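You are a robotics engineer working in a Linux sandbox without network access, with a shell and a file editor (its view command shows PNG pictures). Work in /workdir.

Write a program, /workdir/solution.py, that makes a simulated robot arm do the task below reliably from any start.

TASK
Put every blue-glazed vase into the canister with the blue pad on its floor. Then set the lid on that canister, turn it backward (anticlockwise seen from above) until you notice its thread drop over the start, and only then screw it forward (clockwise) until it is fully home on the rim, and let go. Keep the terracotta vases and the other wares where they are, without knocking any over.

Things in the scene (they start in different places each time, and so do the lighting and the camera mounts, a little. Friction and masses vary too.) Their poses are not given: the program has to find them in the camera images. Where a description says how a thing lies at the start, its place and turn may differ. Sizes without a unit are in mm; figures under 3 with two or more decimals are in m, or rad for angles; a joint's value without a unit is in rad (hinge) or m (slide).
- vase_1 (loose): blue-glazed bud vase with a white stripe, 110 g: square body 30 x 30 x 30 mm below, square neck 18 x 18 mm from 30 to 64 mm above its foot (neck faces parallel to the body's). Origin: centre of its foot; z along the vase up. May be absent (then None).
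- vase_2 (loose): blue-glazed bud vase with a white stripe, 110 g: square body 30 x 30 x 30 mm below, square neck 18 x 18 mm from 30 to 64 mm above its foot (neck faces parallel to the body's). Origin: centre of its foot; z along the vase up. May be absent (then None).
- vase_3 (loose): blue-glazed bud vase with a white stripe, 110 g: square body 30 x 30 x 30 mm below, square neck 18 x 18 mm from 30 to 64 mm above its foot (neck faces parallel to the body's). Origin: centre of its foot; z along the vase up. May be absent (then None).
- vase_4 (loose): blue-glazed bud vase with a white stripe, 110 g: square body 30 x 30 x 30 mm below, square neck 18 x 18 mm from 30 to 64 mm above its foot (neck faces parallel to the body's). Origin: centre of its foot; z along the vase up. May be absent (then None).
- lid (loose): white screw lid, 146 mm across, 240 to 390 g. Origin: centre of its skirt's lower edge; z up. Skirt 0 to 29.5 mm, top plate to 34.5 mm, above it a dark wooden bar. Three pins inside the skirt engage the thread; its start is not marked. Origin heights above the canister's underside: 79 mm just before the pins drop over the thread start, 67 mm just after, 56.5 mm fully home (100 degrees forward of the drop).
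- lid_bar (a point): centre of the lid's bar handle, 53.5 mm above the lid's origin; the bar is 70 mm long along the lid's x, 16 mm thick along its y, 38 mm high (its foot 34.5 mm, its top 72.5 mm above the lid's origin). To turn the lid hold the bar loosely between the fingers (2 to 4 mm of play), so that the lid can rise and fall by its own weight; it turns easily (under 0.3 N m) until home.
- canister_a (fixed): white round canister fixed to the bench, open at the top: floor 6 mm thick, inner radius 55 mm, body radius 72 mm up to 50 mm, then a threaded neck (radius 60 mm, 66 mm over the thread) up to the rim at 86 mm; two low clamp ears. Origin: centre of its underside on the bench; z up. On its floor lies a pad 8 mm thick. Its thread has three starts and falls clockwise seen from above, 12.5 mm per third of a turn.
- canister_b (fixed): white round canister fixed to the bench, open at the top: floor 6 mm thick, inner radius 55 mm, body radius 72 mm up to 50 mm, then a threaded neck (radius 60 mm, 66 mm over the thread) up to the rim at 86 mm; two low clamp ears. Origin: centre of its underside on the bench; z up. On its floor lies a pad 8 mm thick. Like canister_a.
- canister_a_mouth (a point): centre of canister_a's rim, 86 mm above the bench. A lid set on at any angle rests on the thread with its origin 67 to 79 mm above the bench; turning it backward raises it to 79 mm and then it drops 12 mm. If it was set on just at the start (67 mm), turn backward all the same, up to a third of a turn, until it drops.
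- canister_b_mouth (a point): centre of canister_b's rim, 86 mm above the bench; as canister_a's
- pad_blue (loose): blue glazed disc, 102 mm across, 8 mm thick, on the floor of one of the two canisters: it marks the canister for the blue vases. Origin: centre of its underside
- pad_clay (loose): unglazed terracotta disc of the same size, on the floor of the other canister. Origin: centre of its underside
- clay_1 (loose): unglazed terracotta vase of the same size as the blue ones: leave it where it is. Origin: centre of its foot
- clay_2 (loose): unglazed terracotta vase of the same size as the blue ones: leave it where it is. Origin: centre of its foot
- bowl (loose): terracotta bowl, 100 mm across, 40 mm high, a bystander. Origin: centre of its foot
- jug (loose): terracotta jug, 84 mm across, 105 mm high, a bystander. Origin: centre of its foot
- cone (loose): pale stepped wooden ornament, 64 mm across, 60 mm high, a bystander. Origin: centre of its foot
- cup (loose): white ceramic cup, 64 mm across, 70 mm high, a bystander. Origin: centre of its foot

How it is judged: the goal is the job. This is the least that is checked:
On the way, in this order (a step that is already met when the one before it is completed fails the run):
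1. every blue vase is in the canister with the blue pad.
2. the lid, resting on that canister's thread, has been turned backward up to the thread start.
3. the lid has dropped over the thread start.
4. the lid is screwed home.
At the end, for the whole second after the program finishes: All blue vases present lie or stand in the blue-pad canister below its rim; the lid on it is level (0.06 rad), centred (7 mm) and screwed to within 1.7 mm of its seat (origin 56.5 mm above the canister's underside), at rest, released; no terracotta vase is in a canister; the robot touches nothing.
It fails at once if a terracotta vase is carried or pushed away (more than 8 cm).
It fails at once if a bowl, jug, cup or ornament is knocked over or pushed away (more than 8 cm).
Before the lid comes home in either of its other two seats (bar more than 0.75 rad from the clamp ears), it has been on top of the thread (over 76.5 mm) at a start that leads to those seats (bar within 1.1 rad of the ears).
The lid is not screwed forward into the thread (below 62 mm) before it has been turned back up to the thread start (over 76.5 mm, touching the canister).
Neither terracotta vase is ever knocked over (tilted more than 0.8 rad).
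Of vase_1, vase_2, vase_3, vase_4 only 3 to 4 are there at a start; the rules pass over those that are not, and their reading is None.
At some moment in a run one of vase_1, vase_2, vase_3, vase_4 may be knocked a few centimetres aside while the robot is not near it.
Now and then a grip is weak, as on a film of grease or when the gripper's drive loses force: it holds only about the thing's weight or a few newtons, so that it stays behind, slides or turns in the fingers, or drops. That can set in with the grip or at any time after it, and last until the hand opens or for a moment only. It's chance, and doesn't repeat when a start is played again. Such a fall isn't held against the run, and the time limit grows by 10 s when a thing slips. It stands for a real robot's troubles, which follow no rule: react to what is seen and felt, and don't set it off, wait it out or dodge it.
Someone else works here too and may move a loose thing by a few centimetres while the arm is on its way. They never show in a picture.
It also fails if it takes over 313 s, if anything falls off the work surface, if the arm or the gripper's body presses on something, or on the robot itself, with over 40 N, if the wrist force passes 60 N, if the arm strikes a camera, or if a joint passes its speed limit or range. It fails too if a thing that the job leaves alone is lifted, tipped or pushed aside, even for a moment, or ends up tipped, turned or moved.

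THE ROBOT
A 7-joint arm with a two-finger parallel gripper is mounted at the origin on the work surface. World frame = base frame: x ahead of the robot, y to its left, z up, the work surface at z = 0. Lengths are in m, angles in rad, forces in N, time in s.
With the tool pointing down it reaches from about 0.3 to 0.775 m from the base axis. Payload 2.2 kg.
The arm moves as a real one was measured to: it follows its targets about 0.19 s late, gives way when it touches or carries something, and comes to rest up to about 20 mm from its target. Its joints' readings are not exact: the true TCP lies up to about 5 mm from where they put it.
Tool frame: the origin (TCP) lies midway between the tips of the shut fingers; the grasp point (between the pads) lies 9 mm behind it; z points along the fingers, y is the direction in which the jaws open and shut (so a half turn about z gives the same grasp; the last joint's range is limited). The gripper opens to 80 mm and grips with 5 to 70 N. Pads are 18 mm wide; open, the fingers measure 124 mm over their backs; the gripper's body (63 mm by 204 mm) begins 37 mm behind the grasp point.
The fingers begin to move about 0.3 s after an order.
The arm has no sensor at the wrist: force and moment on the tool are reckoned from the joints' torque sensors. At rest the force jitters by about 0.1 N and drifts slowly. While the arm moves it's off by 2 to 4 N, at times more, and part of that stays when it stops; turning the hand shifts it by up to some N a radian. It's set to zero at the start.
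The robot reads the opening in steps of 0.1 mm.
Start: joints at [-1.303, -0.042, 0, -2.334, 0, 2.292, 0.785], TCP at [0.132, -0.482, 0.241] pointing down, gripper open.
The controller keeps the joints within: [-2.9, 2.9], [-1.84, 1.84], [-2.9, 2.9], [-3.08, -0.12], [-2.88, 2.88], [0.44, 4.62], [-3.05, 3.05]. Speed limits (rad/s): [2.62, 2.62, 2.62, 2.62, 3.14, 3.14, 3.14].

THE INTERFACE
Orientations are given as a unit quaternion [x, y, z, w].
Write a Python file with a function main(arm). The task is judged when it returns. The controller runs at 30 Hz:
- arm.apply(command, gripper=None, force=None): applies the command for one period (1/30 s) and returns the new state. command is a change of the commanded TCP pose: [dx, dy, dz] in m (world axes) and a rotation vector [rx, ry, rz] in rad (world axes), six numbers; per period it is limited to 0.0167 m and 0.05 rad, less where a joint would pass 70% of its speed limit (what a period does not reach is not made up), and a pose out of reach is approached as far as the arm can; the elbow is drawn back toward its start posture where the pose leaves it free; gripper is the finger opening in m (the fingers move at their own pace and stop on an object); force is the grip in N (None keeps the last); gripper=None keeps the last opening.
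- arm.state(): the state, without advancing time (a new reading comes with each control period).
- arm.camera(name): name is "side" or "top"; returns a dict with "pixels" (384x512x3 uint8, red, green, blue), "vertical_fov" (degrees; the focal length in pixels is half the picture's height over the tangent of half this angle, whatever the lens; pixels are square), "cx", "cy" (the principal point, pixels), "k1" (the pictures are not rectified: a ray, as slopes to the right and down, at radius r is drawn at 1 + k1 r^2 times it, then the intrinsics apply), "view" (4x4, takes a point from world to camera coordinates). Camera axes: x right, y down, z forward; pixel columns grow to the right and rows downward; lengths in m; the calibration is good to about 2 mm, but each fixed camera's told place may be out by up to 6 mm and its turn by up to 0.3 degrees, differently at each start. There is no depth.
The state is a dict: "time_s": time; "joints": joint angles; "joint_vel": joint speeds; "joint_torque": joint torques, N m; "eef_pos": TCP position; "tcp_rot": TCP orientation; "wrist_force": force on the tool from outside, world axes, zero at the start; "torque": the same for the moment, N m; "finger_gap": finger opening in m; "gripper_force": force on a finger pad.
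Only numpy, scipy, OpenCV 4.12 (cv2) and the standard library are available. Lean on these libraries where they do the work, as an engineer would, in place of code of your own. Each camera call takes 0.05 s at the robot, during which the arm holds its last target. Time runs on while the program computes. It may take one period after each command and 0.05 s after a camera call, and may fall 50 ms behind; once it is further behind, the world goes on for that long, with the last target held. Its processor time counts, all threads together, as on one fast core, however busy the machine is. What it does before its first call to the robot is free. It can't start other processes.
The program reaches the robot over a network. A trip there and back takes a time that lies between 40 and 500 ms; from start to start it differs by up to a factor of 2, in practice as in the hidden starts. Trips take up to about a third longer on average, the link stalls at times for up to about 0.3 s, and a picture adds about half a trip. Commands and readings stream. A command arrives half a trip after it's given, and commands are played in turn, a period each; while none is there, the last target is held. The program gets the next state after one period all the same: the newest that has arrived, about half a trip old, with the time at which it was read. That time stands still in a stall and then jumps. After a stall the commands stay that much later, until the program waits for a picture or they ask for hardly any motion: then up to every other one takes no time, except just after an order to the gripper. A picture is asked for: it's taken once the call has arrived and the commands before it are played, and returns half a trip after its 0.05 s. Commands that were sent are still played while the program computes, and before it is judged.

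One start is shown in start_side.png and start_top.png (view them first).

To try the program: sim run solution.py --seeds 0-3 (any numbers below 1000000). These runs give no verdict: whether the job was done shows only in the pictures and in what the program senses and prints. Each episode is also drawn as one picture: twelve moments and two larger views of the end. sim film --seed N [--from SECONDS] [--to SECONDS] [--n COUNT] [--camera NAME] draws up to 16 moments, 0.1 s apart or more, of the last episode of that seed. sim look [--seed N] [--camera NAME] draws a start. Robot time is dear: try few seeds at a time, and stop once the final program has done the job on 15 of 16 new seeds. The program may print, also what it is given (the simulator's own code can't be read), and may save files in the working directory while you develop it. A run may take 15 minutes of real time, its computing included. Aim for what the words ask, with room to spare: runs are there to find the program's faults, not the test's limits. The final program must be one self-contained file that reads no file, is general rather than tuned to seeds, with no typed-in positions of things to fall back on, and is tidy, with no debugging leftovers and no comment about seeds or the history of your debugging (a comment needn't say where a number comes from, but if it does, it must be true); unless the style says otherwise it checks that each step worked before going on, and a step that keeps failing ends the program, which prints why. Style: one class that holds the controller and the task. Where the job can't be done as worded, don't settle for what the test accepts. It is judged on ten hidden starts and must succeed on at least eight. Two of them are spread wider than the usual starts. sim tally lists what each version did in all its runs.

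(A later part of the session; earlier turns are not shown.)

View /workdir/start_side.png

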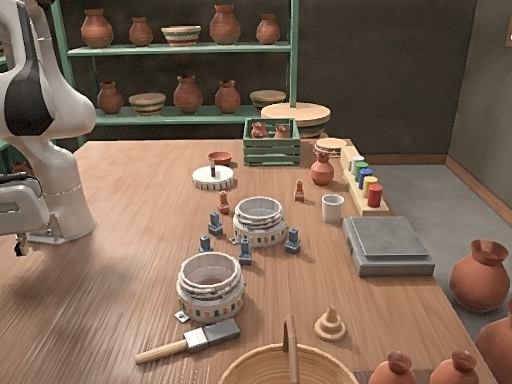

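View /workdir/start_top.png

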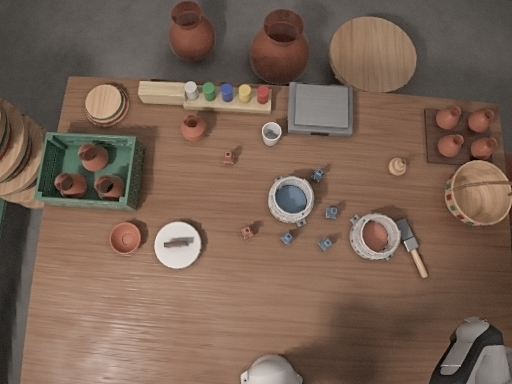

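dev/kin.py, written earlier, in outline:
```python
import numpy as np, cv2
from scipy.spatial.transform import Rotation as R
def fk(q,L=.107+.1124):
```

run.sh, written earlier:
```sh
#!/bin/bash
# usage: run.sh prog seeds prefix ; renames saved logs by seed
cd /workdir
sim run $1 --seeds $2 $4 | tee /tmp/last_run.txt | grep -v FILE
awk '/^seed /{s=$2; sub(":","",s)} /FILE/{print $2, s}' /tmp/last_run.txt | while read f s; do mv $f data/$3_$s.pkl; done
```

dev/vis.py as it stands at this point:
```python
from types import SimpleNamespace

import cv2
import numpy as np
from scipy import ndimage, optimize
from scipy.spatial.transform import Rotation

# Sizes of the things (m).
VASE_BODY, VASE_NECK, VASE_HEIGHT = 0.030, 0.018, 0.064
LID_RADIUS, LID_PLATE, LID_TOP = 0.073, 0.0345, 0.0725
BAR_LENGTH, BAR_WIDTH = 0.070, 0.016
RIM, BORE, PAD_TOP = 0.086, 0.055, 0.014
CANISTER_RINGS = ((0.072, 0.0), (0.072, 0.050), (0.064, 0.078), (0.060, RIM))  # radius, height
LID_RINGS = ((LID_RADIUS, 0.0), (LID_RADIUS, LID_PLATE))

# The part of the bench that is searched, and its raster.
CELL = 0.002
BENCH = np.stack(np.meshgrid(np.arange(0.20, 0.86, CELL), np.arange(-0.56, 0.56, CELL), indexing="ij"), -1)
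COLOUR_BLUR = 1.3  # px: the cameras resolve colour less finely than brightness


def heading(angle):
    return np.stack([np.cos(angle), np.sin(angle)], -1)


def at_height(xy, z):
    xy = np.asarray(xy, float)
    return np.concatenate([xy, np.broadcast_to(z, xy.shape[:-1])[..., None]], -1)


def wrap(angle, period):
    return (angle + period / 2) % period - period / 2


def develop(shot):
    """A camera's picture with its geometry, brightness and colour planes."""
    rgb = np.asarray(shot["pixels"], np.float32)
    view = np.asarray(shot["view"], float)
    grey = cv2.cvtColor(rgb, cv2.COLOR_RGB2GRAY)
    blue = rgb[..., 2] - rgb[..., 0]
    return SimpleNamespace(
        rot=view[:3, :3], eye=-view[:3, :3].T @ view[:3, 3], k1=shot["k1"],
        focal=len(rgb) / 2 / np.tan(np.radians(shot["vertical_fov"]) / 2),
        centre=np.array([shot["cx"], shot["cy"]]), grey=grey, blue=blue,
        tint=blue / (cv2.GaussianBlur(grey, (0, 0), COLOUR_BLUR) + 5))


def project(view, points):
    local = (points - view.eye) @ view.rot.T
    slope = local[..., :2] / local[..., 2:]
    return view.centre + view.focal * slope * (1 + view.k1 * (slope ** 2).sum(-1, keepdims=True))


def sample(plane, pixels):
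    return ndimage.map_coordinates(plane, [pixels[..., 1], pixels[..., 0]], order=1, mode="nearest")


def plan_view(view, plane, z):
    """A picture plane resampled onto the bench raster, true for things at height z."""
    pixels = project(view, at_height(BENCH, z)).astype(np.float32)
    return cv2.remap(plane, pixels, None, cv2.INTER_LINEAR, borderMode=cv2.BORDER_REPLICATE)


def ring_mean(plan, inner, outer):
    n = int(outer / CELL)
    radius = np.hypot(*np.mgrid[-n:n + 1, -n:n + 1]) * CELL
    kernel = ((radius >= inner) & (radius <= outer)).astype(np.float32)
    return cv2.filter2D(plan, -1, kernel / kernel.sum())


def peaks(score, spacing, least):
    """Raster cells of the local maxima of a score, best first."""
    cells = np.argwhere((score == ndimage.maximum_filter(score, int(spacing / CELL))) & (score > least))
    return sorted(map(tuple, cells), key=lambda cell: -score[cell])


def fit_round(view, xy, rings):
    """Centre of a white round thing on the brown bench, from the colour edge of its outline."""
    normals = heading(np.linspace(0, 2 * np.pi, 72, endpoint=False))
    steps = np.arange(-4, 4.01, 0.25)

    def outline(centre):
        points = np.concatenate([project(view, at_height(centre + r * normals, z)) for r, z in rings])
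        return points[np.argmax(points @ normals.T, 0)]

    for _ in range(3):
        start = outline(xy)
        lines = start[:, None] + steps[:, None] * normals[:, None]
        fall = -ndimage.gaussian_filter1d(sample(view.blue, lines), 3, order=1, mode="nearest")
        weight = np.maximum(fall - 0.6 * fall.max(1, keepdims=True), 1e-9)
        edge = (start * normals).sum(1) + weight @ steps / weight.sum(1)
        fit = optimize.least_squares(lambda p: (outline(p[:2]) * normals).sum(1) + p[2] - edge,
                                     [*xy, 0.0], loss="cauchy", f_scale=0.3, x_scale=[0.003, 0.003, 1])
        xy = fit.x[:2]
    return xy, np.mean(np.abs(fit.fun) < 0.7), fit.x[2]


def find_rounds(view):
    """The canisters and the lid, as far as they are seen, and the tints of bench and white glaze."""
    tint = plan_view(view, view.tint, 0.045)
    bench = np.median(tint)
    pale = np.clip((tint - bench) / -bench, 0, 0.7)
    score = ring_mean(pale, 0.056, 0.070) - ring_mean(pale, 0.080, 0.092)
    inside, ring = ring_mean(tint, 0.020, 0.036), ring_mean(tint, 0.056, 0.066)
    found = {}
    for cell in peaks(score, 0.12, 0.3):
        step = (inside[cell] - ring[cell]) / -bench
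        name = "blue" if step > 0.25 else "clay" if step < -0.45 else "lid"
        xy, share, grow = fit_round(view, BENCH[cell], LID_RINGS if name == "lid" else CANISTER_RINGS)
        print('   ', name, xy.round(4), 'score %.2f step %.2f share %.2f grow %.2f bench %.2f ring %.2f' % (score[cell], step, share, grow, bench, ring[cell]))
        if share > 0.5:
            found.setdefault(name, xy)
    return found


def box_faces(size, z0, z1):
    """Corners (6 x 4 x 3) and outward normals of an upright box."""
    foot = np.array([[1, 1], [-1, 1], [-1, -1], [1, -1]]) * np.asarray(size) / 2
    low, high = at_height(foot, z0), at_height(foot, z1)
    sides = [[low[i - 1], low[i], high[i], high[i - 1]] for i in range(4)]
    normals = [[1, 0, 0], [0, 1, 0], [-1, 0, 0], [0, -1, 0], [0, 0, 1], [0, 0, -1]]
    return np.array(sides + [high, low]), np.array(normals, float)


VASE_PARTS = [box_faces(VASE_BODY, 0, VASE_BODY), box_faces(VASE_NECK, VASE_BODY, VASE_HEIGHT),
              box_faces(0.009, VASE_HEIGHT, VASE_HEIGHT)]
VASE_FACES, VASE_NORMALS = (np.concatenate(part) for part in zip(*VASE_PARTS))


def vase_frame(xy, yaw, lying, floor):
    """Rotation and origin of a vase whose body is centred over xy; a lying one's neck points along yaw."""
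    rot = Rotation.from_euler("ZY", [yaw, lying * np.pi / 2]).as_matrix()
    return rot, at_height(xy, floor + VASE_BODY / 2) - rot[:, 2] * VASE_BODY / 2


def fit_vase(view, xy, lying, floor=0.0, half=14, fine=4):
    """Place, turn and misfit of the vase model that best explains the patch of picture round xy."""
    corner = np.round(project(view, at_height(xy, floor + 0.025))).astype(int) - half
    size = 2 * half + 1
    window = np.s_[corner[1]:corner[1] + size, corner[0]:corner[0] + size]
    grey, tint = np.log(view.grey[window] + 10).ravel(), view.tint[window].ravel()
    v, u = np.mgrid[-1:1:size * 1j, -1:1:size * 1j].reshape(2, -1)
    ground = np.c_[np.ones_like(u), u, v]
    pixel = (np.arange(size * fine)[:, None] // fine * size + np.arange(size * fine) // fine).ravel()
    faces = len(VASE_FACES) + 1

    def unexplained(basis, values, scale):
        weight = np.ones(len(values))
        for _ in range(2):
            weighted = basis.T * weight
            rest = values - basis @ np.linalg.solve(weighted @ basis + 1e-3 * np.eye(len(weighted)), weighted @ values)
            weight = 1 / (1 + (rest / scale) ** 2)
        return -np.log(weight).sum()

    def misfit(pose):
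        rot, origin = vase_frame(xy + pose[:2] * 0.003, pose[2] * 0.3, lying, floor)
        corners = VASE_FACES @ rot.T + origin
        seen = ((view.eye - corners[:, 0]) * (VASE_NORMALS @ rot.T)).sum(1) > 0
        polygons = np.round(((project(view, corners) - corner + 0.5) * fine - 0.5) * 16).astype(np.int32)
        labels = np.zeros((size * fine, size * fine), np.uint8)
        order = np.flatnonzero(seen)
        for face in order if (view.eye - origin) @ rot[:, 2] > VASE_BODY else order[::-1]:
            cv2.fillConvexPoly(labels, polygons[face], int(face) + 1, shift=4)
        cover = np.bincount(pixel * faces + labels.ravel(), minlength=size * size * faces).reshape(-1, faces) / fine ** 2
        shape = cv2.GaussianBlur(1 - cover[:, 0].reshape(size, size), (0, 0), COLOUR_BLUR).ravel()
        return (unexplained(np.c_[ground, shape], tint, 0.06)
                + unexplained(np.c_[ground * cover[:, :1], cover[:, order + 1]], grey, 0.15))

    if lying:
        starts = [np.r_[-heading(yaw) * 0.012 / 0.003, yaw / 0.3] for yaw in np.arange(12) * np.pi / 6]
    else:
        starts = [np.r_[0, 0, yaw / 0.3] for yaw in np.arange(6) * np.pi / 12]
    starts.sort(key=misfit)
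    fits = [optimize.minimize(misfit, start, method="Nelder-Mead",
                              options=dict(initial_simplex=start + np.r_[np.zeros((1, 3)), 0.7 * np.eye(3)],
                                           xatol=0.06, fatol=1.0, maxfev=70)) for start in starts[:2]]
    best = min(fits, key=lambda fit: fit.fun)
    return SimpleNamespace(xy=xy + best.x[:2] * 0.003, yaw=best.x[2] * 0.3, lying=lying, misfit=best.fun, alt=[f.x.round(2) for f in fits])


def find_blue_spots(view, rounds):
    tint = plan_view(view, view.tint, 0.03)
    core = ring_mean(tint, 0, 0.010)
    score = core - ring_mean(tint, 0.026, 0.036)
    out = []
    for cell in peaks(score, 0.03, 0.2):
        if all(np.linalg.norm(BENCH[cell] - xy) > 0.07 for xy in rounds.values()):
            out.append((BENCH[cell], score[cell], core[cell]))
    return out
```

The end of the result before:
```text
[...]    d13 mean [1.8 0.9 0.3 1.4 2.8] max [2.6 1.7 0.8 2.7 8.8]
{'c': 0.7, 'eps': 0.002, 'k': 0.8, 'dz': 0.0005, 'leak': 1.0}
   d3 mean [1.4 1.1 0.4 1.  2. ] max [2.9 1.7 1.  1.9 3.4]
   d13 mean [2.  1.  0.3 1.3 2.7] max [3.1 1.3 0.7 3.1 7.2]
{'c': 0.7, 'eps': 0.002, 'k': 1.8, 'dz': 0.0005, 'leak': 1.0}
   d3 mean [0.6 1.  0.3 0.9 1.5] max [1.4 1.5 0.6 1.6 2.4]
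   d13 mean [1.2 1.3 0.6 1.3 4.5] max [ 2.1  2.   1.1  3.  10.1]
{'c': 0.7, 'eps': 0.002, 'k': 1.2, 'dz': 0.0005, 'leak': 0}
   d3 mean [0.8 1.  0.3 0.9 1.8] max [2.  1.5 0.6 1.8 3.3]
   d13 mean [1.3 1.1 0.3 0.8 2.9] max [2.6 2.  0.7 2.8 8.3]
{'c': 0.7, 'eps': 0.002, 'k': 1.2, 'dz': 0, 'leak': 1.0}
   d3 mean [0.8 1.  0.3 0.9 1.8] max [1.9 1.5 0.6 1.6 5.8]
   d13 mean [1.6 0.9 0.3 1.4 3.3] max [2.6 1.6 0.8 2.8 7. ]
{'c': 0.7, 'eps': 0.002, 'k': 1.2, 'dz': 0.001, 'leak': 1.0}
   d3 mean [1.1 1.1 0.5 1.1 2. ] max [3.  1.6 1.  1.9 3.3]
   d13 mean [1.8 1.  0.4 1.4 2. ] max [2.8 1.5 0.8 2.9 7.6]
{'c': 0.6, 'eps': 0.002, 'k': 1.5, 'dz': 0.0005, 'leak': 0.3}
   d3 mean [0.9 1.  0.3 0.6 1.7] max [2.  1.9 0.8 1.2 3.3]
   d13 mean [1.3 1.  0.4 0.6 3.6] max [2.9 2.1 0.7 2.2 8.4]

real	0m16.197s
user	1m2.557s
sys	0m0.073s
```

```bash
cd /workdir; cat > dev/v1.py <<'E'
import sys; sys.path[:0]=['/workdir/dev']
E
python3 - <<'E'
v=open('/workdir/dev/vis.py').read()
v=v.replace("        print('   ', name, xy.round(4), 'score %.2f step %.2f share %.2f grow %.2f bench %.2f ring %.2f' % (score[cell], step, share, grow, bench, ring[cell]))\n","").replace("peaks(score, 0.12, 0.3)","peaks(score, 0.12, 0.42)")
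c=open('/workdir/dev/ctl.py').read().split('class Ctl')[0]
open('/workdir/dev/v1.py','w').write(v+c+'''
import pickle,time
def bar_angle(view, xy):
    x, y, z = np.meshgrid(np.linspace(-0.032, 0.032, 17), [-0.005, 0, 0.005], [0.045, 0.058, 0.070])
    angles = np.radians(np.arange(0, 180, 1.0))[:, None]
    spots = xy + x.ravel()[:, None] * heading(angles) + y.ravel()[:, None] * heading(angles + np.pi / 2)
    pixels = project(view, at_height(spots, z.ravel()))
    return angles[np.argmin(ndimage.gaussian_filter1d((sample(view.tint, pixels) + .3*sample(np.log(view.grey + 10), pixels)).mean(1), 3, mode="wrap")), 0]
class T:
    def __init__(self, arm):
        self.arm = arm
        self.state = arm.state()
        self.sent = self.state["eef_pos"].copy(), Rotation.from_quat(self.state["tcp_rot"])
        self.goal = np.r_[self.sent[0], self.sent[1].as_euler("ZYX")[0], 0.0]
        self.trail = deque([self.goal], maxlen=27)
        self.trim = np.zeros(6); self.jaws=(None,None); self.servo=True; self.log=[]; self.pics=[]
    def say(s,*a): print('%.1f'%s.state['time_s'],*a)
    def error(self, pose):
        turn = tool_rotation(pose) * Rotation.from_quat(self.state["tcp_rot"]).inv()
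        return np.r_[pose[:3] - self.state["eef_pos"], turn.as_rotvec()]
    def tick(self):
        tool, flange = jacobians(self.state["joints"])
        yielding = tool @ np.linalg.inv(JOINT_SPRING + flange.T @ FLANGE_SPRING @ flange)
        ahead = self.error(self.goal)
        self.trail.append(self.goal)
        trail = np.array(self.trail)
        gaps = (trail - self.goal)[:, [0,1,2,3]] + ahead[[0,1,2,5]]
        nearest = trail[np.argmin(((gaps * [1,1,1,.1]) ** 2).sum(1))]
        speed = np.linalg.norm((trail[0] - self.goal) * [1,1,1,.1,.1])
        LIM=np.array([.005]*3+[.03]*3)
        if speed < 0.06 and self.servo:
            self.trim = np.clip(self.trim+1.3 * PERIOD * np.clip(self.error(nearest), -LIM, LIM),-3*LIM,3*LIM)
        push = self.trim + self.servo*yielding @ (.6 * FRICTION * np.clip(np.linalg.pinv(tool) @ ahead / .002, -1, 1))
        position, rotation = self.goal[:3] + push[:3], Rotation.from_rotvec(push[3:]) * tool_rotation(self.goal)
        shift, turn = position - self.sent[0], (rotation * self.sent[1].inv()).as_rotvec()
        shift *= min(1, 0.016 / (np.linalg.norm(shift) + 1e-9))
        turn *= min(1, 0.048 / (np.linalg.norm(turn) + 1e-9))
        self.sent = self.sent[0] + shift, Rotation.from_rotvec(turn) * self.sent[1]
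        self.state = self.arm.apply(np.r_[shift, turn],gripper=self.jaws[0],force=self.jaws[1])
        self.log.append((self.state,self.goal.copy(),self.trim.copy(),self.jaws))
    def move(self, xy=None, z=None, yaw=None, speed=.28, stop=None, spin=.85):
        start = self.goal; pose=start.copy()
        if xy is not None: pose[:2]=xy
        if z is not None: pose[2]=z
        if yaw is not None: pose[3]=yaw
        way = pose - start
        T = max(np.linalg.norm(way[:3]) / speed, np.abs(way[3:]).max() / spin) * 1.3 + .3
        u = np.linspace(0, 1, int(T / PERIOD) + 1)[1:]
        for k in u * u * (3 - 2 * u):
            self.goal = start + k * way; self.tick()
            if stop and stop(): return False
        return True
    def wait(s,t):
        for _ in range(int(t*30)): s.tick()
    def settle(s,tol=.0012,T=3):
        for n in range(int(T*30)):
            e=s.error(s.goal)
            if n>8 and np.linalg.norm(e[:2])<tol and abs(e[2])<2*tol and np.linalg.norm(e[3:])<.015: break
            s.tick()
    def grip(s,g,f):
        s.jaws=(g,f); s.wait(.9); gaps=deque(maxlen=8)
        for n in range(60):
            s.tick(); gaps.append(s.state['finger_gap'])
            if n>7 and np.ptp(gaps)<.0003: break
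        return gaps[-1]
    def pic(s,n,tag):
        c=s.arm.camera(n); s.pics.append((tag,n,s.arm.state(),s.goal.copy(),c)); return develop(c)
    def down(s,z,xy=None,speed=.04,F=6):
        f0=np.mean([l[0]['wrist_force'][2] for l in s.log[-8:]],0)
        hit=lambda: s.state['wrist_force'][2]-f0>F
        ok=s.move(xy,z,speed=speed,stop=hit)
        for _ in range(15):
            if not ok: break
            s.tick(); ok=not hit()
        s.say(' down',ok,'err',(s.error(s.goal)*1e3).round(1),'z',round(s.state['eef_pos'][2],4),'dF',round(s.state['wrist_force'][2]-f0,1))
        return ok
    def near(s,xy,yaw,per):
        az=np.arctan2(xy[1],xy[0]); ref=np.clip(s.goal[3],az-.3,az+1.8)
        return ref+wrap(yaw-ref,per)
    def touch(s,xy):
        s.jaws=(.04,20); y0=s.near(xy,np.pi/4,np.pi/2); s.move(xy,.175,y0); s.move(z=.105,speed=.15); s.settle(.003); s.down(.053,speed=.05)
        xy=np.array(xy)
        for k,y in enumerate((y0,y0+np.pi/2,y0)):
            s.move(xy,yaw=y); s.settle(.002,1); s.servo=False
            g=s.grip(.08,20); st=s.state; ax=Rotation.from_quat(st['tcp_rot']).as_matrix()[:,2]
            p=st['eef_pos']+ax*(RIM-st['eef_pos'][2])/ax[2]; d=heading(y+np.pi/2)
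            s.say(' touch gap %.4f'%g,'shift',((p[:2]-xy)@d*1e3).round(2),'perp',((p[:2]-xy)@heading(y)*1e3).round(2),'z',st['eef_pos'][2].round(4),'F',st['wrist_force'].round(1),round(st['gripper_force'],1))
            xy=xy+d*((p[:2]-xy)@d); s.jaws=(.045,20); s.wait(.7); s.servo=True
        s.move(z=.175,speed=.15); return xy
    def run(s):
        v=s.pic('top','start'); s.pic('side','start'); r=find_rounds(v)
        vs=[fit_vase(v,xy,False) for xy,sc,co in find_blue_spots(v,r) if sc>.4]
        off={}
        s.move([.25,-.28],.2,-.5)
        for n in ('clay','blue'):
            off[n]=s.touch(r[n])-r[n]; s.say(n,r[n].round(4),'off',(off[n]*1e3).round(1))
        o=off['blue']; C=r['blue']+o
        for k in range(len(vs)):
            s.move([.25,-.28],.2,-.5); s.wait(.4); v=s.pic('top','look'); s.pic('side','look')
            vs=[fit_vase(v,xy,False) for xy,sc,co in find_blue_spots(v,r) if sc>.4]
            if not vs: break
            a=vs[0]; p=a.xy+o; s.jaws=(.04,20); s.say('vase',p.round(4))
            s.move(p,.175,s.near(p,a.yaw,np.pi/2)); s.move(z=.10,speed=.15); s.settle(); s.pic('side','hover')
            s.down(.047); g=s.grip(0,35); s.say(' gap',g,s.state['gripper_force'])
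            s.move(z=.175,speed=.12); s.say(' gap',s.state['finger_gap'])
            d=heading(np.pi/4+k*np.pi/2); s.move(C+.030*d,yaw=s.near(C,np.pi/4+k*np.pi/2,np.pi)); s.move(z=.148,speed=.1); s.settle(); s.pic('side','held')
            s.down(.059,C+.0345*d,speed=.05); s.grip(.024,20); s.move(C+.030*d,.12,speed=.08); s.move(z=.175)
        s.move([.25,-.28],.2,-.5); s.wait(.4); v=s.pic('top','look'); s.pic('side','look')
        L=find_rounds(v)['lid']; b=bar_angle(v,L); p=L+o; s.say('lid',L.round(4),b)
        s.jaws=(.04,20); s.move(p,.175,s.near(p,b,np.pi)); s.move(z=.10,speed=.15); s.settle(); s.pic('side','hover')
        s.down(.052); g=s.grip(0,60); s.say(' gap',g,(s.error(s.goal)*1e3).round(1)); z0=s.state['eef_pos'][2]
        s.move(z=.175,speed=.1); y=s.near(C,s.goal[3],np.pi); y=np.arctan2(C[1],C[0])-.8
        s.move(C,yaw=y,speed=.2); s.move(z=z0+.10); s.settle(); s.pic('side','lidheld')
        s.down(z0+.062,speed=.02,F=5); s.say('lid origin',s.state['eef_pos'][2]-z0)
        s.goal=s.goal.copy(); s.goal[2]=s.state['eef_pos'][2]; s.grip(.019,60); s.move(z=.120,speed=.03); s.settle(); s.pic('side','turn')
        for k in range(16):
            s.move(yaw=s.goal[3]+.175,spin=.6); s.wait(.3); s.pic('side','turn')
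        for k in range(22):
            s.move(yaw=s.goal[3]-.175,z=max(.108,s.goal[2]-.001),spin=.6); s.wait(.3); s.pic('side','turn')
            if abs(s.error(s.goal)[5])>.06 or s.state['finger_gap']>.023: s.say('home',k,s.error(s.goal)[5],s.state['finger_gap']); break
        s.move(yaw=s.goal[3]+.12); s.grip(.04,20); s.move(z=.19,speed=.1); s.move([.25,-.28],.2,-.5); s.pic('top','end'); s.pic('side','end')
def main(arm):
    t=T(arm)
    try: t.run()
    finally:
        f='data/tmp_%d.pkl'%time.time_ns(); print('FILE',f); pickle.dump((t.log,t.pics),open(f,'wb'))
''')
E
time dev/run.sh dev/v1.py 0 v1
```

```text
seed 0: ran (203.35 s, 1.11 s of it while the program computed)
  peaks (forces smoothed over 0.04 s; joint_speed as a share of its limit): {'wrist_N': 20.27, 'joint_speed': 0.42}; upsets: ['vase_1 knocked at 49.5 s']
  printed:
    8.0  down True err [-0.2 -0.2  1.   4.1  0.5  0.9] z 0.052 dF -0.2
    9.8  touch gap 0.0594 shift -5.16 perp 0.29 z 0.0519 F [-4.2 -1.4 -0.1] 19.8
    14.7  touch gap 0.0594 shift 2.64 perp 1.14 z 0.0505 F [-7.8 -5.6  1.4] 19.6
    19.9  touch gap 0.0597 shift -0.05 perp -0.17 z 0.0511 F [-0.7 -0.5 -0.6] 19.1
    21.9 clay [0.6377 0.0336] off [-5.5 -1.8]
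    27.2  down True err [-0.1  0.4 -1.6  1.3 -1.3 -6.4] z 0.0546 dF -1.0
    29.0  touch gap 0.0611 shift -2.95 perp 1.21 z 0.0541 F [-9.4  0.4  2.5] 18.3
    34.0  touch gap 0.0597 shift 2.45 perp 0.56 z 0.0506 F [-9.1 -5.3  1.3] 19.7
    39.3  touch gap 0.0598 shift -0.35 perp 0.0 z 0.0512 F [-3.7 -0.6  1.9] 19.1
    41.3 blue [ 0.5608 -0.2207] off [-4.1 -0.6]
    43.5 vase [ 0.664  -0.0953]
    50.9  down True err [-0.2  0.1 -1.3  1.9  0.1  1.7] z 0.0483 dF -0.6
    52.1  gap 0.01778 34.925068616867065
    53.8  gap 0.01778
    61.0  down True err [-0.2  0.1 -3.1 -0.6  1.9 -1.1] z 0.0621 dF -1.1
    66.7 vase [ 0.4754 -0.0407]
    73.5  down True err [-0.3 -0.1 -1.2  0.1 -0.7  1.3] z 0.0482 dF -0.2
    74.7  gap 0.017907 19.639622569084167
    76.3  gap 0.017907
    83.1  down True err [ 0.7 -0.3 -3.6 -0.4  0.6 -1.3] z 0.0626 dF 2.4
    88.2 vase [0.6498 0.1899]
    97.0  down True err [-0.3 -0.4 -2.9 -2.1 -0.1  0.3] z 0.0499 dF -0.3
    98.2  gap 0.01778 34.985706210136414
    99.9  gap 0.01778
    106.6  down False err [ 1.4 -1.  -4.2 -0.7  0.6  0.2] z 0.0632 dF 8.6
    112.2 vase [0.3642 0.0999]
    119.4  down True err [-0.3 -0.4 -1.2  1.  -1.7 -0.4] z 0.0482 dF 1.0
    120.6  gap 0.01778 34.99852538108826
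    122.3  gap 0.01778
    129.6  down True err [-0.5  0.2 -4.7  1.5  1.8  1.3] z 0.0637 dF 0.2
    134.8 lid [0.4663 0.3568] 2.7401669256310974
    143.1  down True err [-0.   0.3 -2.4  3.5  3.  -0.6] z 0.0544 dF 0.5
    144.3  gap 0.015621 [-0.  -0.  -1.9  2.   1.5 -1.8]
    154.0  down False err [-0.4 -0.7 -7.8 -2.   1.7 -0.3] z 0.1326 dF 7.8
    154.0 lid origin 0.0786889797362973
    196.6 home 17 -0.06893990842012258 0.019685
seed 0 drawn, picture: /workdir/pics/film_21_0.png
1 run

real	2m20.114s
user	0m0.034s
sys	0m0.008s
```

View /workdir/pics/film_21_0.png

```bash
cd /workdir; cat > dev/show.py <<'E'
import sys,pickle; sys.path.insert(0,'dev')
from vis import *; from kin import plot,R
log,pics=pickle.load(open(sys.argv[1],'rb'))
T=[]
for tag,n,st,g,c in pics:
    if tag in('turn','lidheld'):
        v=develop(c); u=project(v,np.r_[g[:2],.09]).round().astype(int); w=int(.1*v.focal/np.linalg.norm(v.eye-g[:3]))
        T.append(cv2.resize(c['pixels'][u[1]-w:u[1]+w,u[0]-w:u[0]+w,::-1],(220,220),interpolation=cv2.INTER_CUBIC))
while len(T)%9: T.append(T[0]*0)
cv2.imwrite('/tmp/a.png',np.vstack([np.hstack(T[j:j+9]) for j in range(0,len(T),9)]))
t0,t1=map(float,sys.argv[2:4]); L=[l for l in log if t0<l[0]['time_s']<t1]; g=lambda k:np.array([l[0][k] for l in L]); G=np.array([l[1] for l in L])
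plot('/tmp/b.png',g('time_s'),[('z',np.c_[G[:,2],g('eef_pos')[:,2]]),('exy',(G[:,:2]-g('eef_pos')[:,:2]).clip(-.006,.006)),('yaw',np.c_[G[:,3],np.unwrap(R.from_quat(g('tcp_rot')).as_euler('ZYX')[:,0])]),('F',g('wrist_force')),('Tz',g('torque')[:,2]),('tau7',g('joint_torque')[:,6]),('gap',g('finger_gap')),('gf',g('gripper_force'))],H=130)
E
python3 dev/show.py data/v1_0.pkl 150 200
```

View /tmp/a.png

View /tmp/b.png

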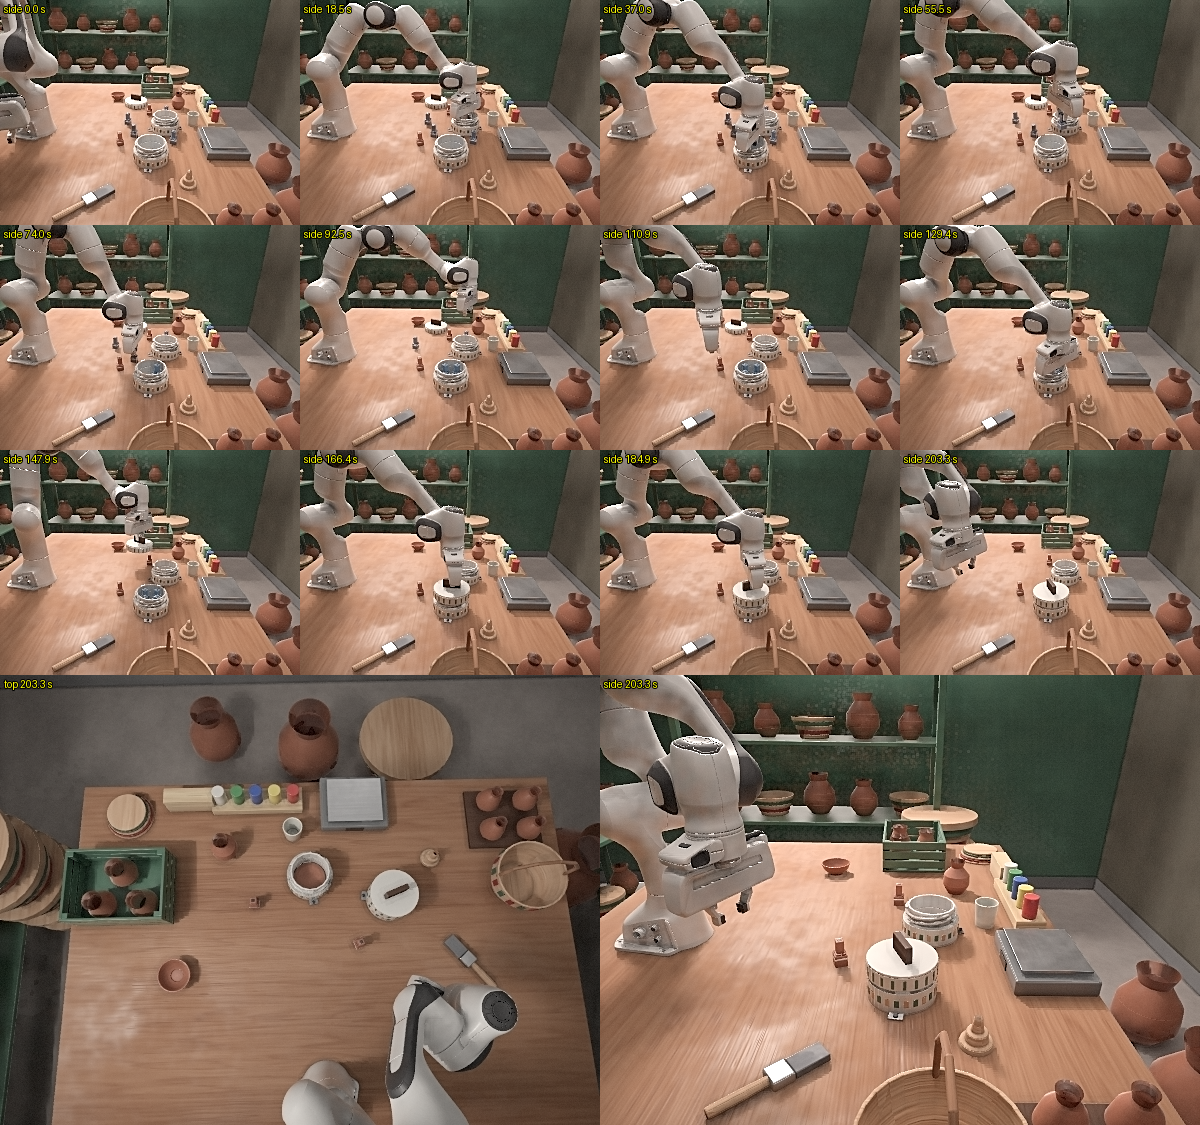

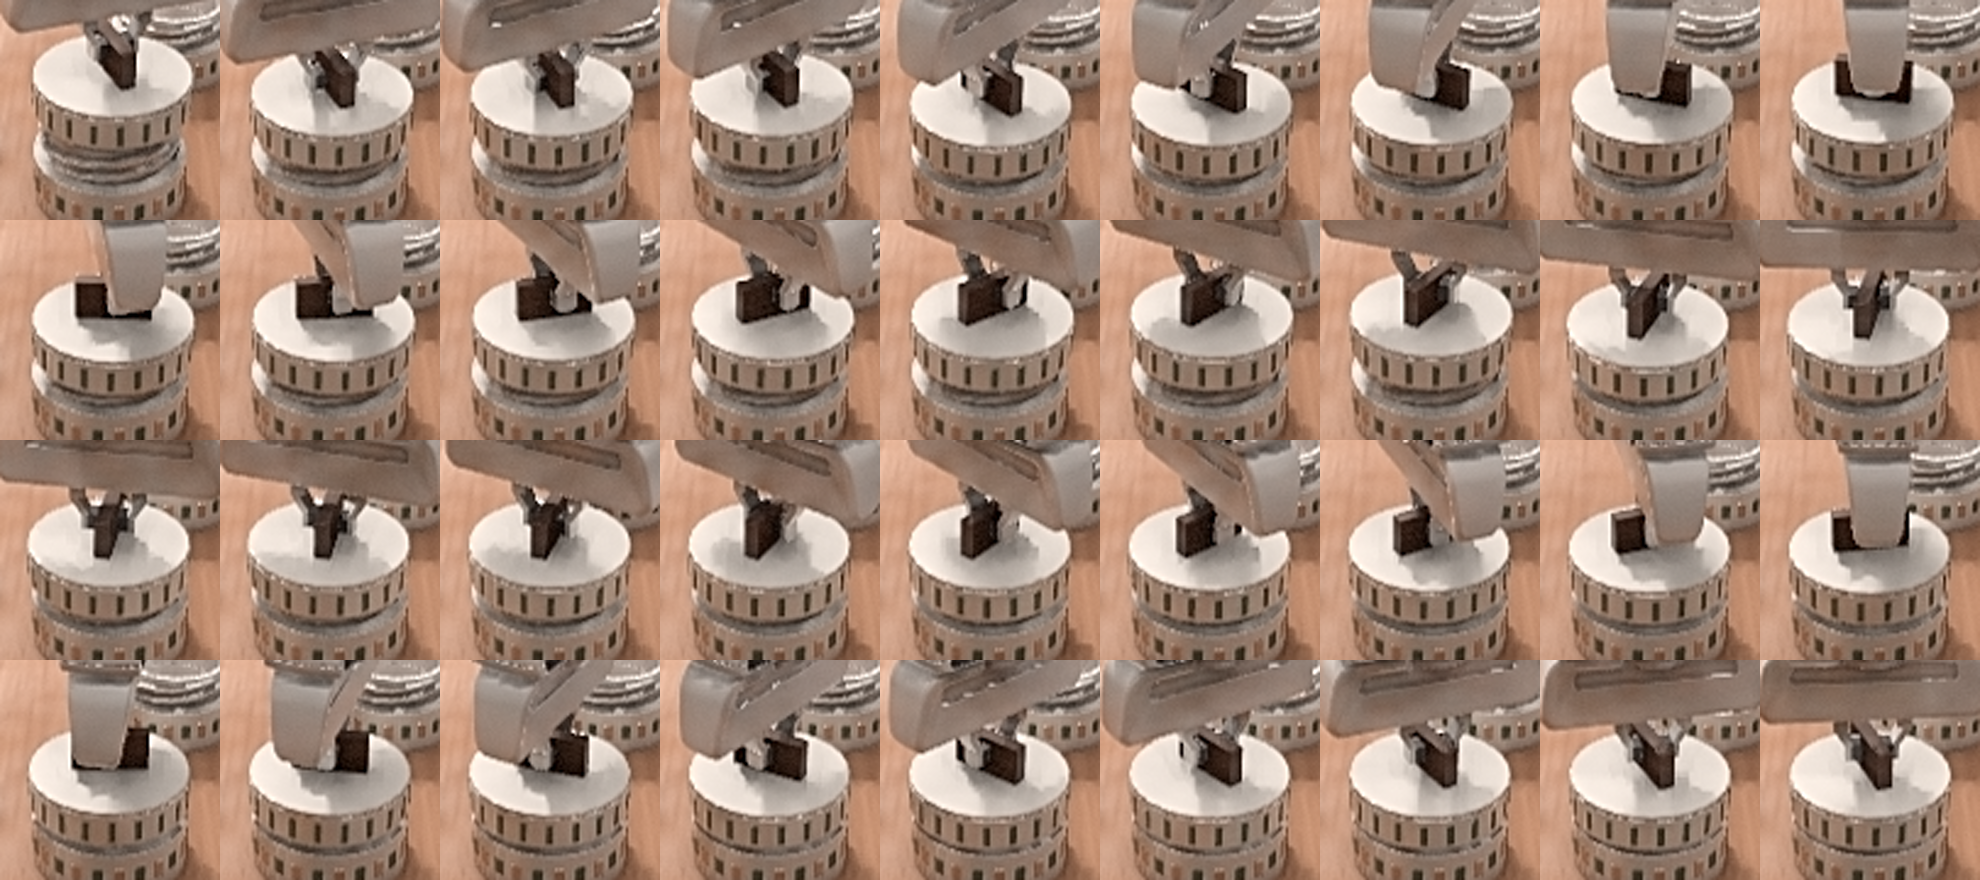

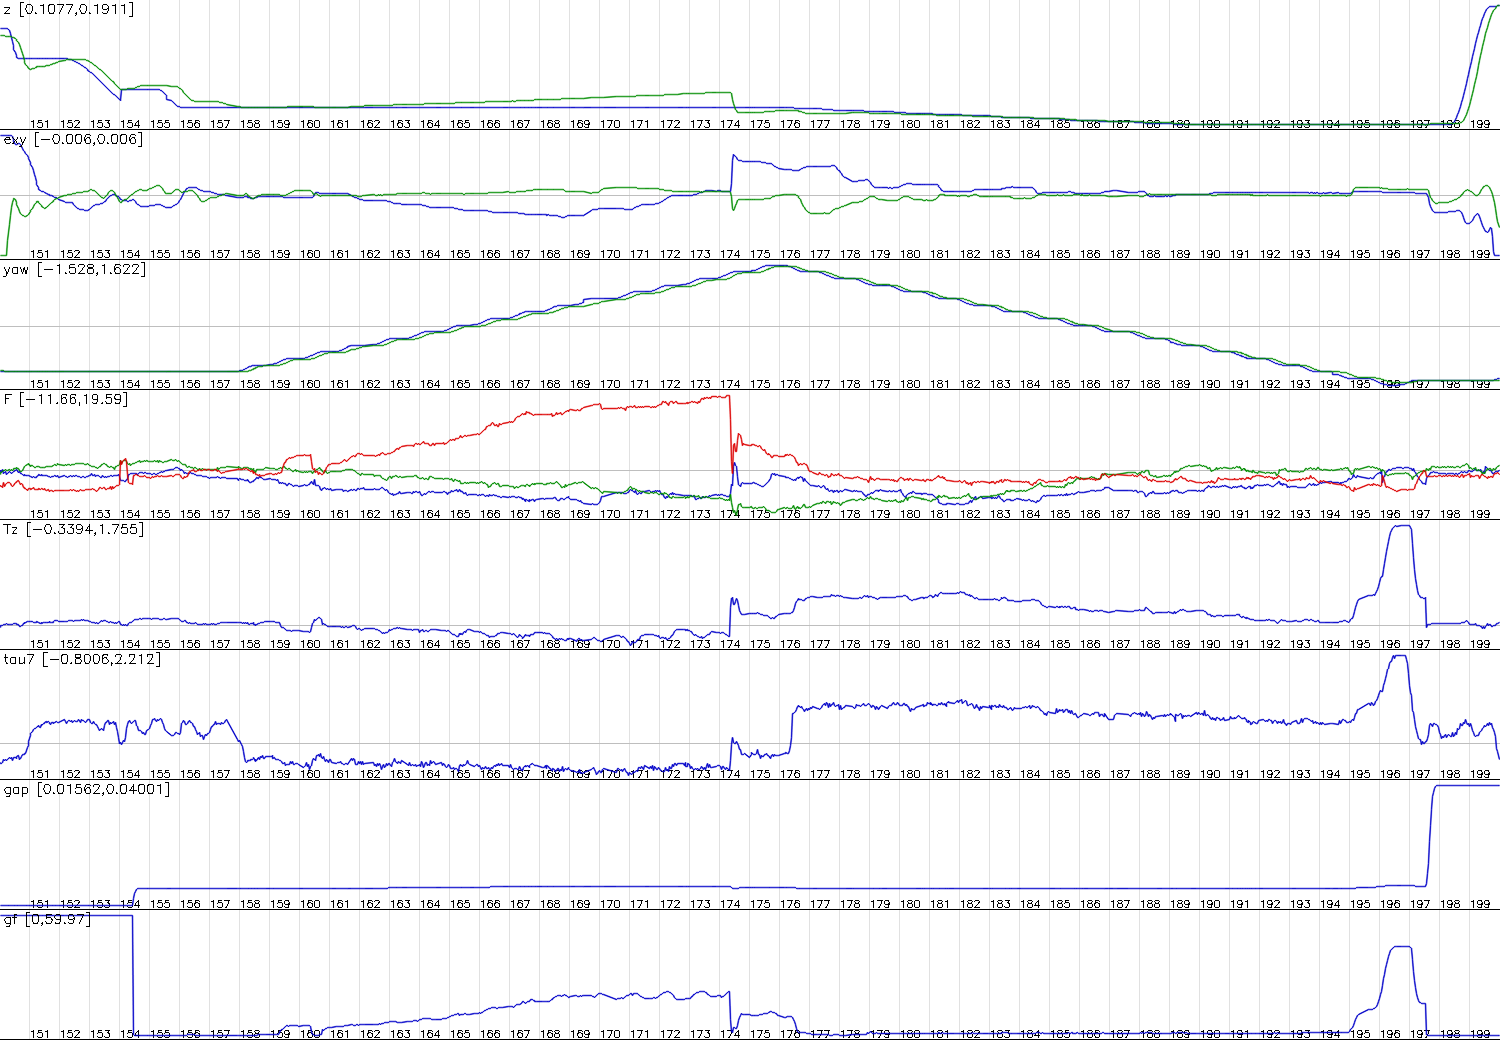

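```bash
cd /workdir; cat > dev/t2.py <<'E'
import sys,pickle; sys.path.insert(0,'dev')
from vis import *
import io,contextlib
log,pics=pickle.load(open('data/v1_0.pkl','rb'))
Z=np.arange(.04,.16,.0005); S=[]
for tag,n,st,g,c in pics:
    if tag in('turn','lidheld'):
        v=develop(c); d=v.eye[:2]-g[:2]; a=np.arctan2(d[1],d[0])+np.linspace(-.9,.9,90)
        s=sample(v.grey,project(v,at_height(np.broadcast_to(g[:2]+.073*heading(a),(len(Z),90,2)),Z[:,None])))
        S.append(s[::-1]); m=ndimage.gaussian_filter1d(np.log(s+10).mean(1),3,order=1); w=(Z>.088)&(Z<.14)
        print(round(Z[w][m[w].argmax()]*1e3-34.5,1),end=' ')
cv2.imwrite('/tmp/a.png',np.vstack([np.hstack(S[:18]),np.hstack(S[18:36])]))
print()
shots=[(i,pickle.load(open(f'data/cap_{i}.pkl','rb'))['top']) for i in range(16)]+[('L',p[4]) for p in pics if p[1]=='top']
for i,c in shots:
    v=develop(c); rgb=c['pixels'].astype(np.float32); bg=(rgb[...,2]-rgb[...,1])/(cv2.GaussianBlur(v.grey,(0,0),1.3)+5)
    with contextlib.redirect_stdout(io.StringIO()): r=find_rounds(v)
    G=ring_mean(plan_view(v,bg,.03),0,.010)
    print(i,[(tuple(xy.round(2).tolist()),round(float(sc),2),round(float(co),2),round(float(G[tuple(np.round((xy-BENCH[0,0])/CELL).astype(int))]),2)) for xy,sc,co in find_blue_spots(v,r) if xy[1]<.48 and np.hypot(*xy)<.8 and sc>.25])
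E
python3 dev/t2.py
```

View /tmp/a.png

```text
97.0 78.0 78.0 78.5 67.5 68.5 69.5 70.5 71.5 72.5 73.0 74.0 75.0 76.0 77.0 78.0 67.5 67.5 68.0 68.0 67.5 66.5 65.0 64.0 63.0 62.0 61.0 60.0 59.0 58.0 57.0 56.5 57.0 57.0 56.5 56.5 
0 [((0.67, -0.09), 0.7, 0.21, 0.12), ((0.48, -0.04), 0.67, 0.19, 0.1), ((0.44, 0.09), 0.62, 0.17, 0.09), ((0.65, 0.19), 0.6, 0.14, 0.08), ((0.41, -0.4), 0.33, -0.02, -0.0), ((0.36, -0.45), 0.3, -0.04, -0.02)]
1 [((0.57, 0.25), 0.63, 0.18, 0.1), ((0.47, 0.01), 0.63, 0.17, 0.09), ((0.48, 0.1), 0.62, 0.16, 0.08), ((0.43, -0.06), 0.56, 0.12, 0.06), ((0.43, -0.37), 0.34, -0.02, -0.01), ((0.41, -0.44), 0.32, -0.03, -0.03), ((0.56, -0.56), 0.25, -0.31, -0.22)]
2 [((0.63, -0.18), 0.66, 0.19, 0.1), ((0.42, -0.13), 0.65, 0.21, 0.11), ((0.55, -0.19), 0.64, 0.18, 0.1), ((0.63, 0.16), 0.6, 0.14, 0.08), ((0.51, -0.41), 0.32, -0.02, 0.01), ((0.44, -0.44), 0.3, -0.05, -0.02)]
3 [((0.57, -0.19), 0.6, 0.19, 0.11), ((0.69, -0.14), 0.59, 0.19, 0.11), ((0.44, -0.0), 0.51, 0.13, 0.08), ((0.68, 0.18), 0.49, 0.13, 0.08)]
4 [((0.44, 0.06), 0.58, 0.16, 0.09), ((0.39, 0.16), 0.55, 0.14, 0.08), ((0.47, -0.06), 0.53, 0.11, 0.07), ((0.52, -0.41), 0.3, -0.03, -0.0), ((0.46, -0.44), 0.29, -0.04, 0.01)]
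5 [((0.5, -0.22), 0.65, 0.25, 0.14), ((0.45, -0.0), 0.62, 0.22, 0.11), ((0.65, 0.16), 0.61, 0.21, 0.12), ((0.5, -0.07), 0.59, 0.18, 0.1), ((0.47, -0.53), 0.3, -0.01, -0.0), ((0.4, -0.52), 0.27, -0.02, 0.01)]
6 [((0.46, 0.21), 0.55, 0.1, 0.07), ((0.47, -0.1), 0.54, 0.07, 0.06), ((0.57, -0.1), 0.53, 0.09, 0.07), ((0.49, -0.36), 0.31, -0.05, 0.01), ((0.42, -0.4), 0.28, -0.06, -0.01)]
7 [((0.62, -0.21), 0.64, 0.23, 0.14), ((0.53, 0.05), 0.6, 0.23, 0.14), ((0.52, 0.1), 0.59, 0.22, 0.13), ((0.68, 0.2), 0.45, 0.15, 0.11), ((0.37, -0.39), 0.29, 0.01, 0.01), ((0.36, -0.46), 0.25, -0.04, -0.02)]
8 [((0.4, -0.16), 0.57, 0.18, 0.09), ((0.68, -0.08), 0.54, 0.15, 0.09), ((0.43, 0.07), 0.5, 0.1, 0.06), ((0.45, -0.39), 0.3, 0.01, 0.01), ((0.39, -0.42), 0.26, -0.01, -0.0), ((0.48, 0.22), 0.26, -0.08, -0.06)]
9 [((0.44, -0.17), 0.6, 0.17, 0.1), ((0.5, 0.04), 0.6, 0.15, 0.1), ((0.56, 0.14), 0.58, 0.14, 0.09), ((0.59, -0.14), 0.58, 0.14, 0.09), ((0.52, -0.45), 0.31, -0.04, -0.03), ((0.46, 0.33), 0.29, -0.07, -0.04), ((0.45, -0.46), 0.28, -0.04, -0.03)]
10 [((0.48, -0.21), 0.55, 0.11, 0.09), ((0.44, 0.12), 0.53, 0.1, 0.09), ((0.42, -0.03), 0.5, 0.06, 0.06), ((0.66, 0.28), 0.5, 0.06, 0.08), ((0.55, -0.47), 0.35, -0.01, 0.02), ((0.48, -0.48), 0.32, -0.01, 0.01)]
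11 [((0.49, -0.08), 0.66, 0.17, 0.09), ((0.43, 0.04), 0.63, 0.16, 0.08), ((0.64, -0.23), 0.62, 0.15, 0.09), ((0.51, -0.44), 0.37, -0.03, -0.02), ((0.44, -0.44), 0.32, -0.05, -0.03), ((0.59, -0.14), 0.3, -0.08, -0.05)]
12 [((0.45, 0.22), 0.64, 0.19, 0.1), ((0.41, 0.13), 0.64, 0.2, 0.1), ((0.52, -0.07), 0.62, 0.21, 0.11), ((0.6, -0.28), 0.53, 0.11, 0.08), ((0.32, -0.24), 0.26, -0.02, -0.0), ((0.3, -0.3), 0.25, -0.03, -0.03)]
13 [((0.58, -0.13), 0.56, 0.16, 0.12), ((0.64, 0.16), 0.56, 0.16, 0.12), ((0.42, 0.13), 0.51, 0.14, 0.1), ((0.4, -0.35), 0.29, -0.0, 0.03), ((0.37, -0.42), 0.27, -0.04, -0.04)]
14 [((0.45, 0.01), 0.56, 0.2, 0.11), ((0.42, 0.16), 0.54, 0.16, 0.09), ((0.44, -0.12), 0.52, 0.17, 0.1), ((0.66, 0.13), 0.51, 0.14, 0.09), ((0.39, -0.32), 0.28, -0.01, 0.02), ((0.37, -0.39), 0.27, -0.02, 0.01)]
15 [((0.48, 0.19), 0.44, 0.04, 0.05), ((0.45, -0.08), 0.41, 0.05, 0.06), ((0.39, -0.17), 0.41, 0.06, 0.06), ((0.65, -0.16), 0.33, -0.01, 0.02)]
L [((0.67, -0.09), 0.7, 0.21, 0.12), ((0.48, -0.04), 0.67, 0.19, 0.1), ((0.44, 0.09), 0.62, 0.17, 0.09), ((0.65, 0.19), 0.6, 0.14, 0.08), ((0.41, -0.4), 0.33, -0.02, -0.0), ((0.36, -0.45), 0.3, -0.04, -0.02)]
L [((0.67, -0.09), 0.7, 0.2, 0.11), ((0.48, -0.04), 0.67, 0.19, 0.1), ((0.44, 0.09), 0.62, 0.17, 0.09), ((0.65, 0.19), 0.6, 0.15, 0.08), ((0.41, -0.4), 0.33, -0.02, -0.0), ((0.36, -0.45), 0.31, -0.03, -0.01)]
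L [((0.48, -0.04), 0.67, 0.19, 0.1), ((0.65, 0.19), 0.6, 0.14, 0.08), ((0.37, 0.1), 0.58, 0.16, 0.09), ((0.41, -0.4), 0.32, -0.02, -0.0), ((0.36, -0.45), 0.31, -0.03, -0.02)]
L [((0.65, 0.19), 0.6, 0.15, 0.08), ((0.37, 0.1), 0.58, 0.15, 0.08), ((0.41, -0.4), 0.33, -0.02, -0.0), ((0.36, -0.45), 0.3, -0.04, -0.02)]
L [((0.37, 0.1), 0.58, 0.16, 0.09), ((0.41, -0.4), 0.32, -0.02, -0.0), ((0.36, -0.45), 0.31, -0.03, -0.02)]
L [((0.41, -0.4), 0.32, -0.02, -0.0), ((0.36, -0.45), 0.31, -0.03, -0.02)]
L [((0.41, -0.4), 0.33, -0.02, -0.0), ((0.36, -0.45), 0.3, -0.04, -0.02)]
[ WARN:0@0.429] global loadsave.cpp:1063 imwrite_ Unsupported depth image for selected encoder is fallbacked to CV_8U.
```

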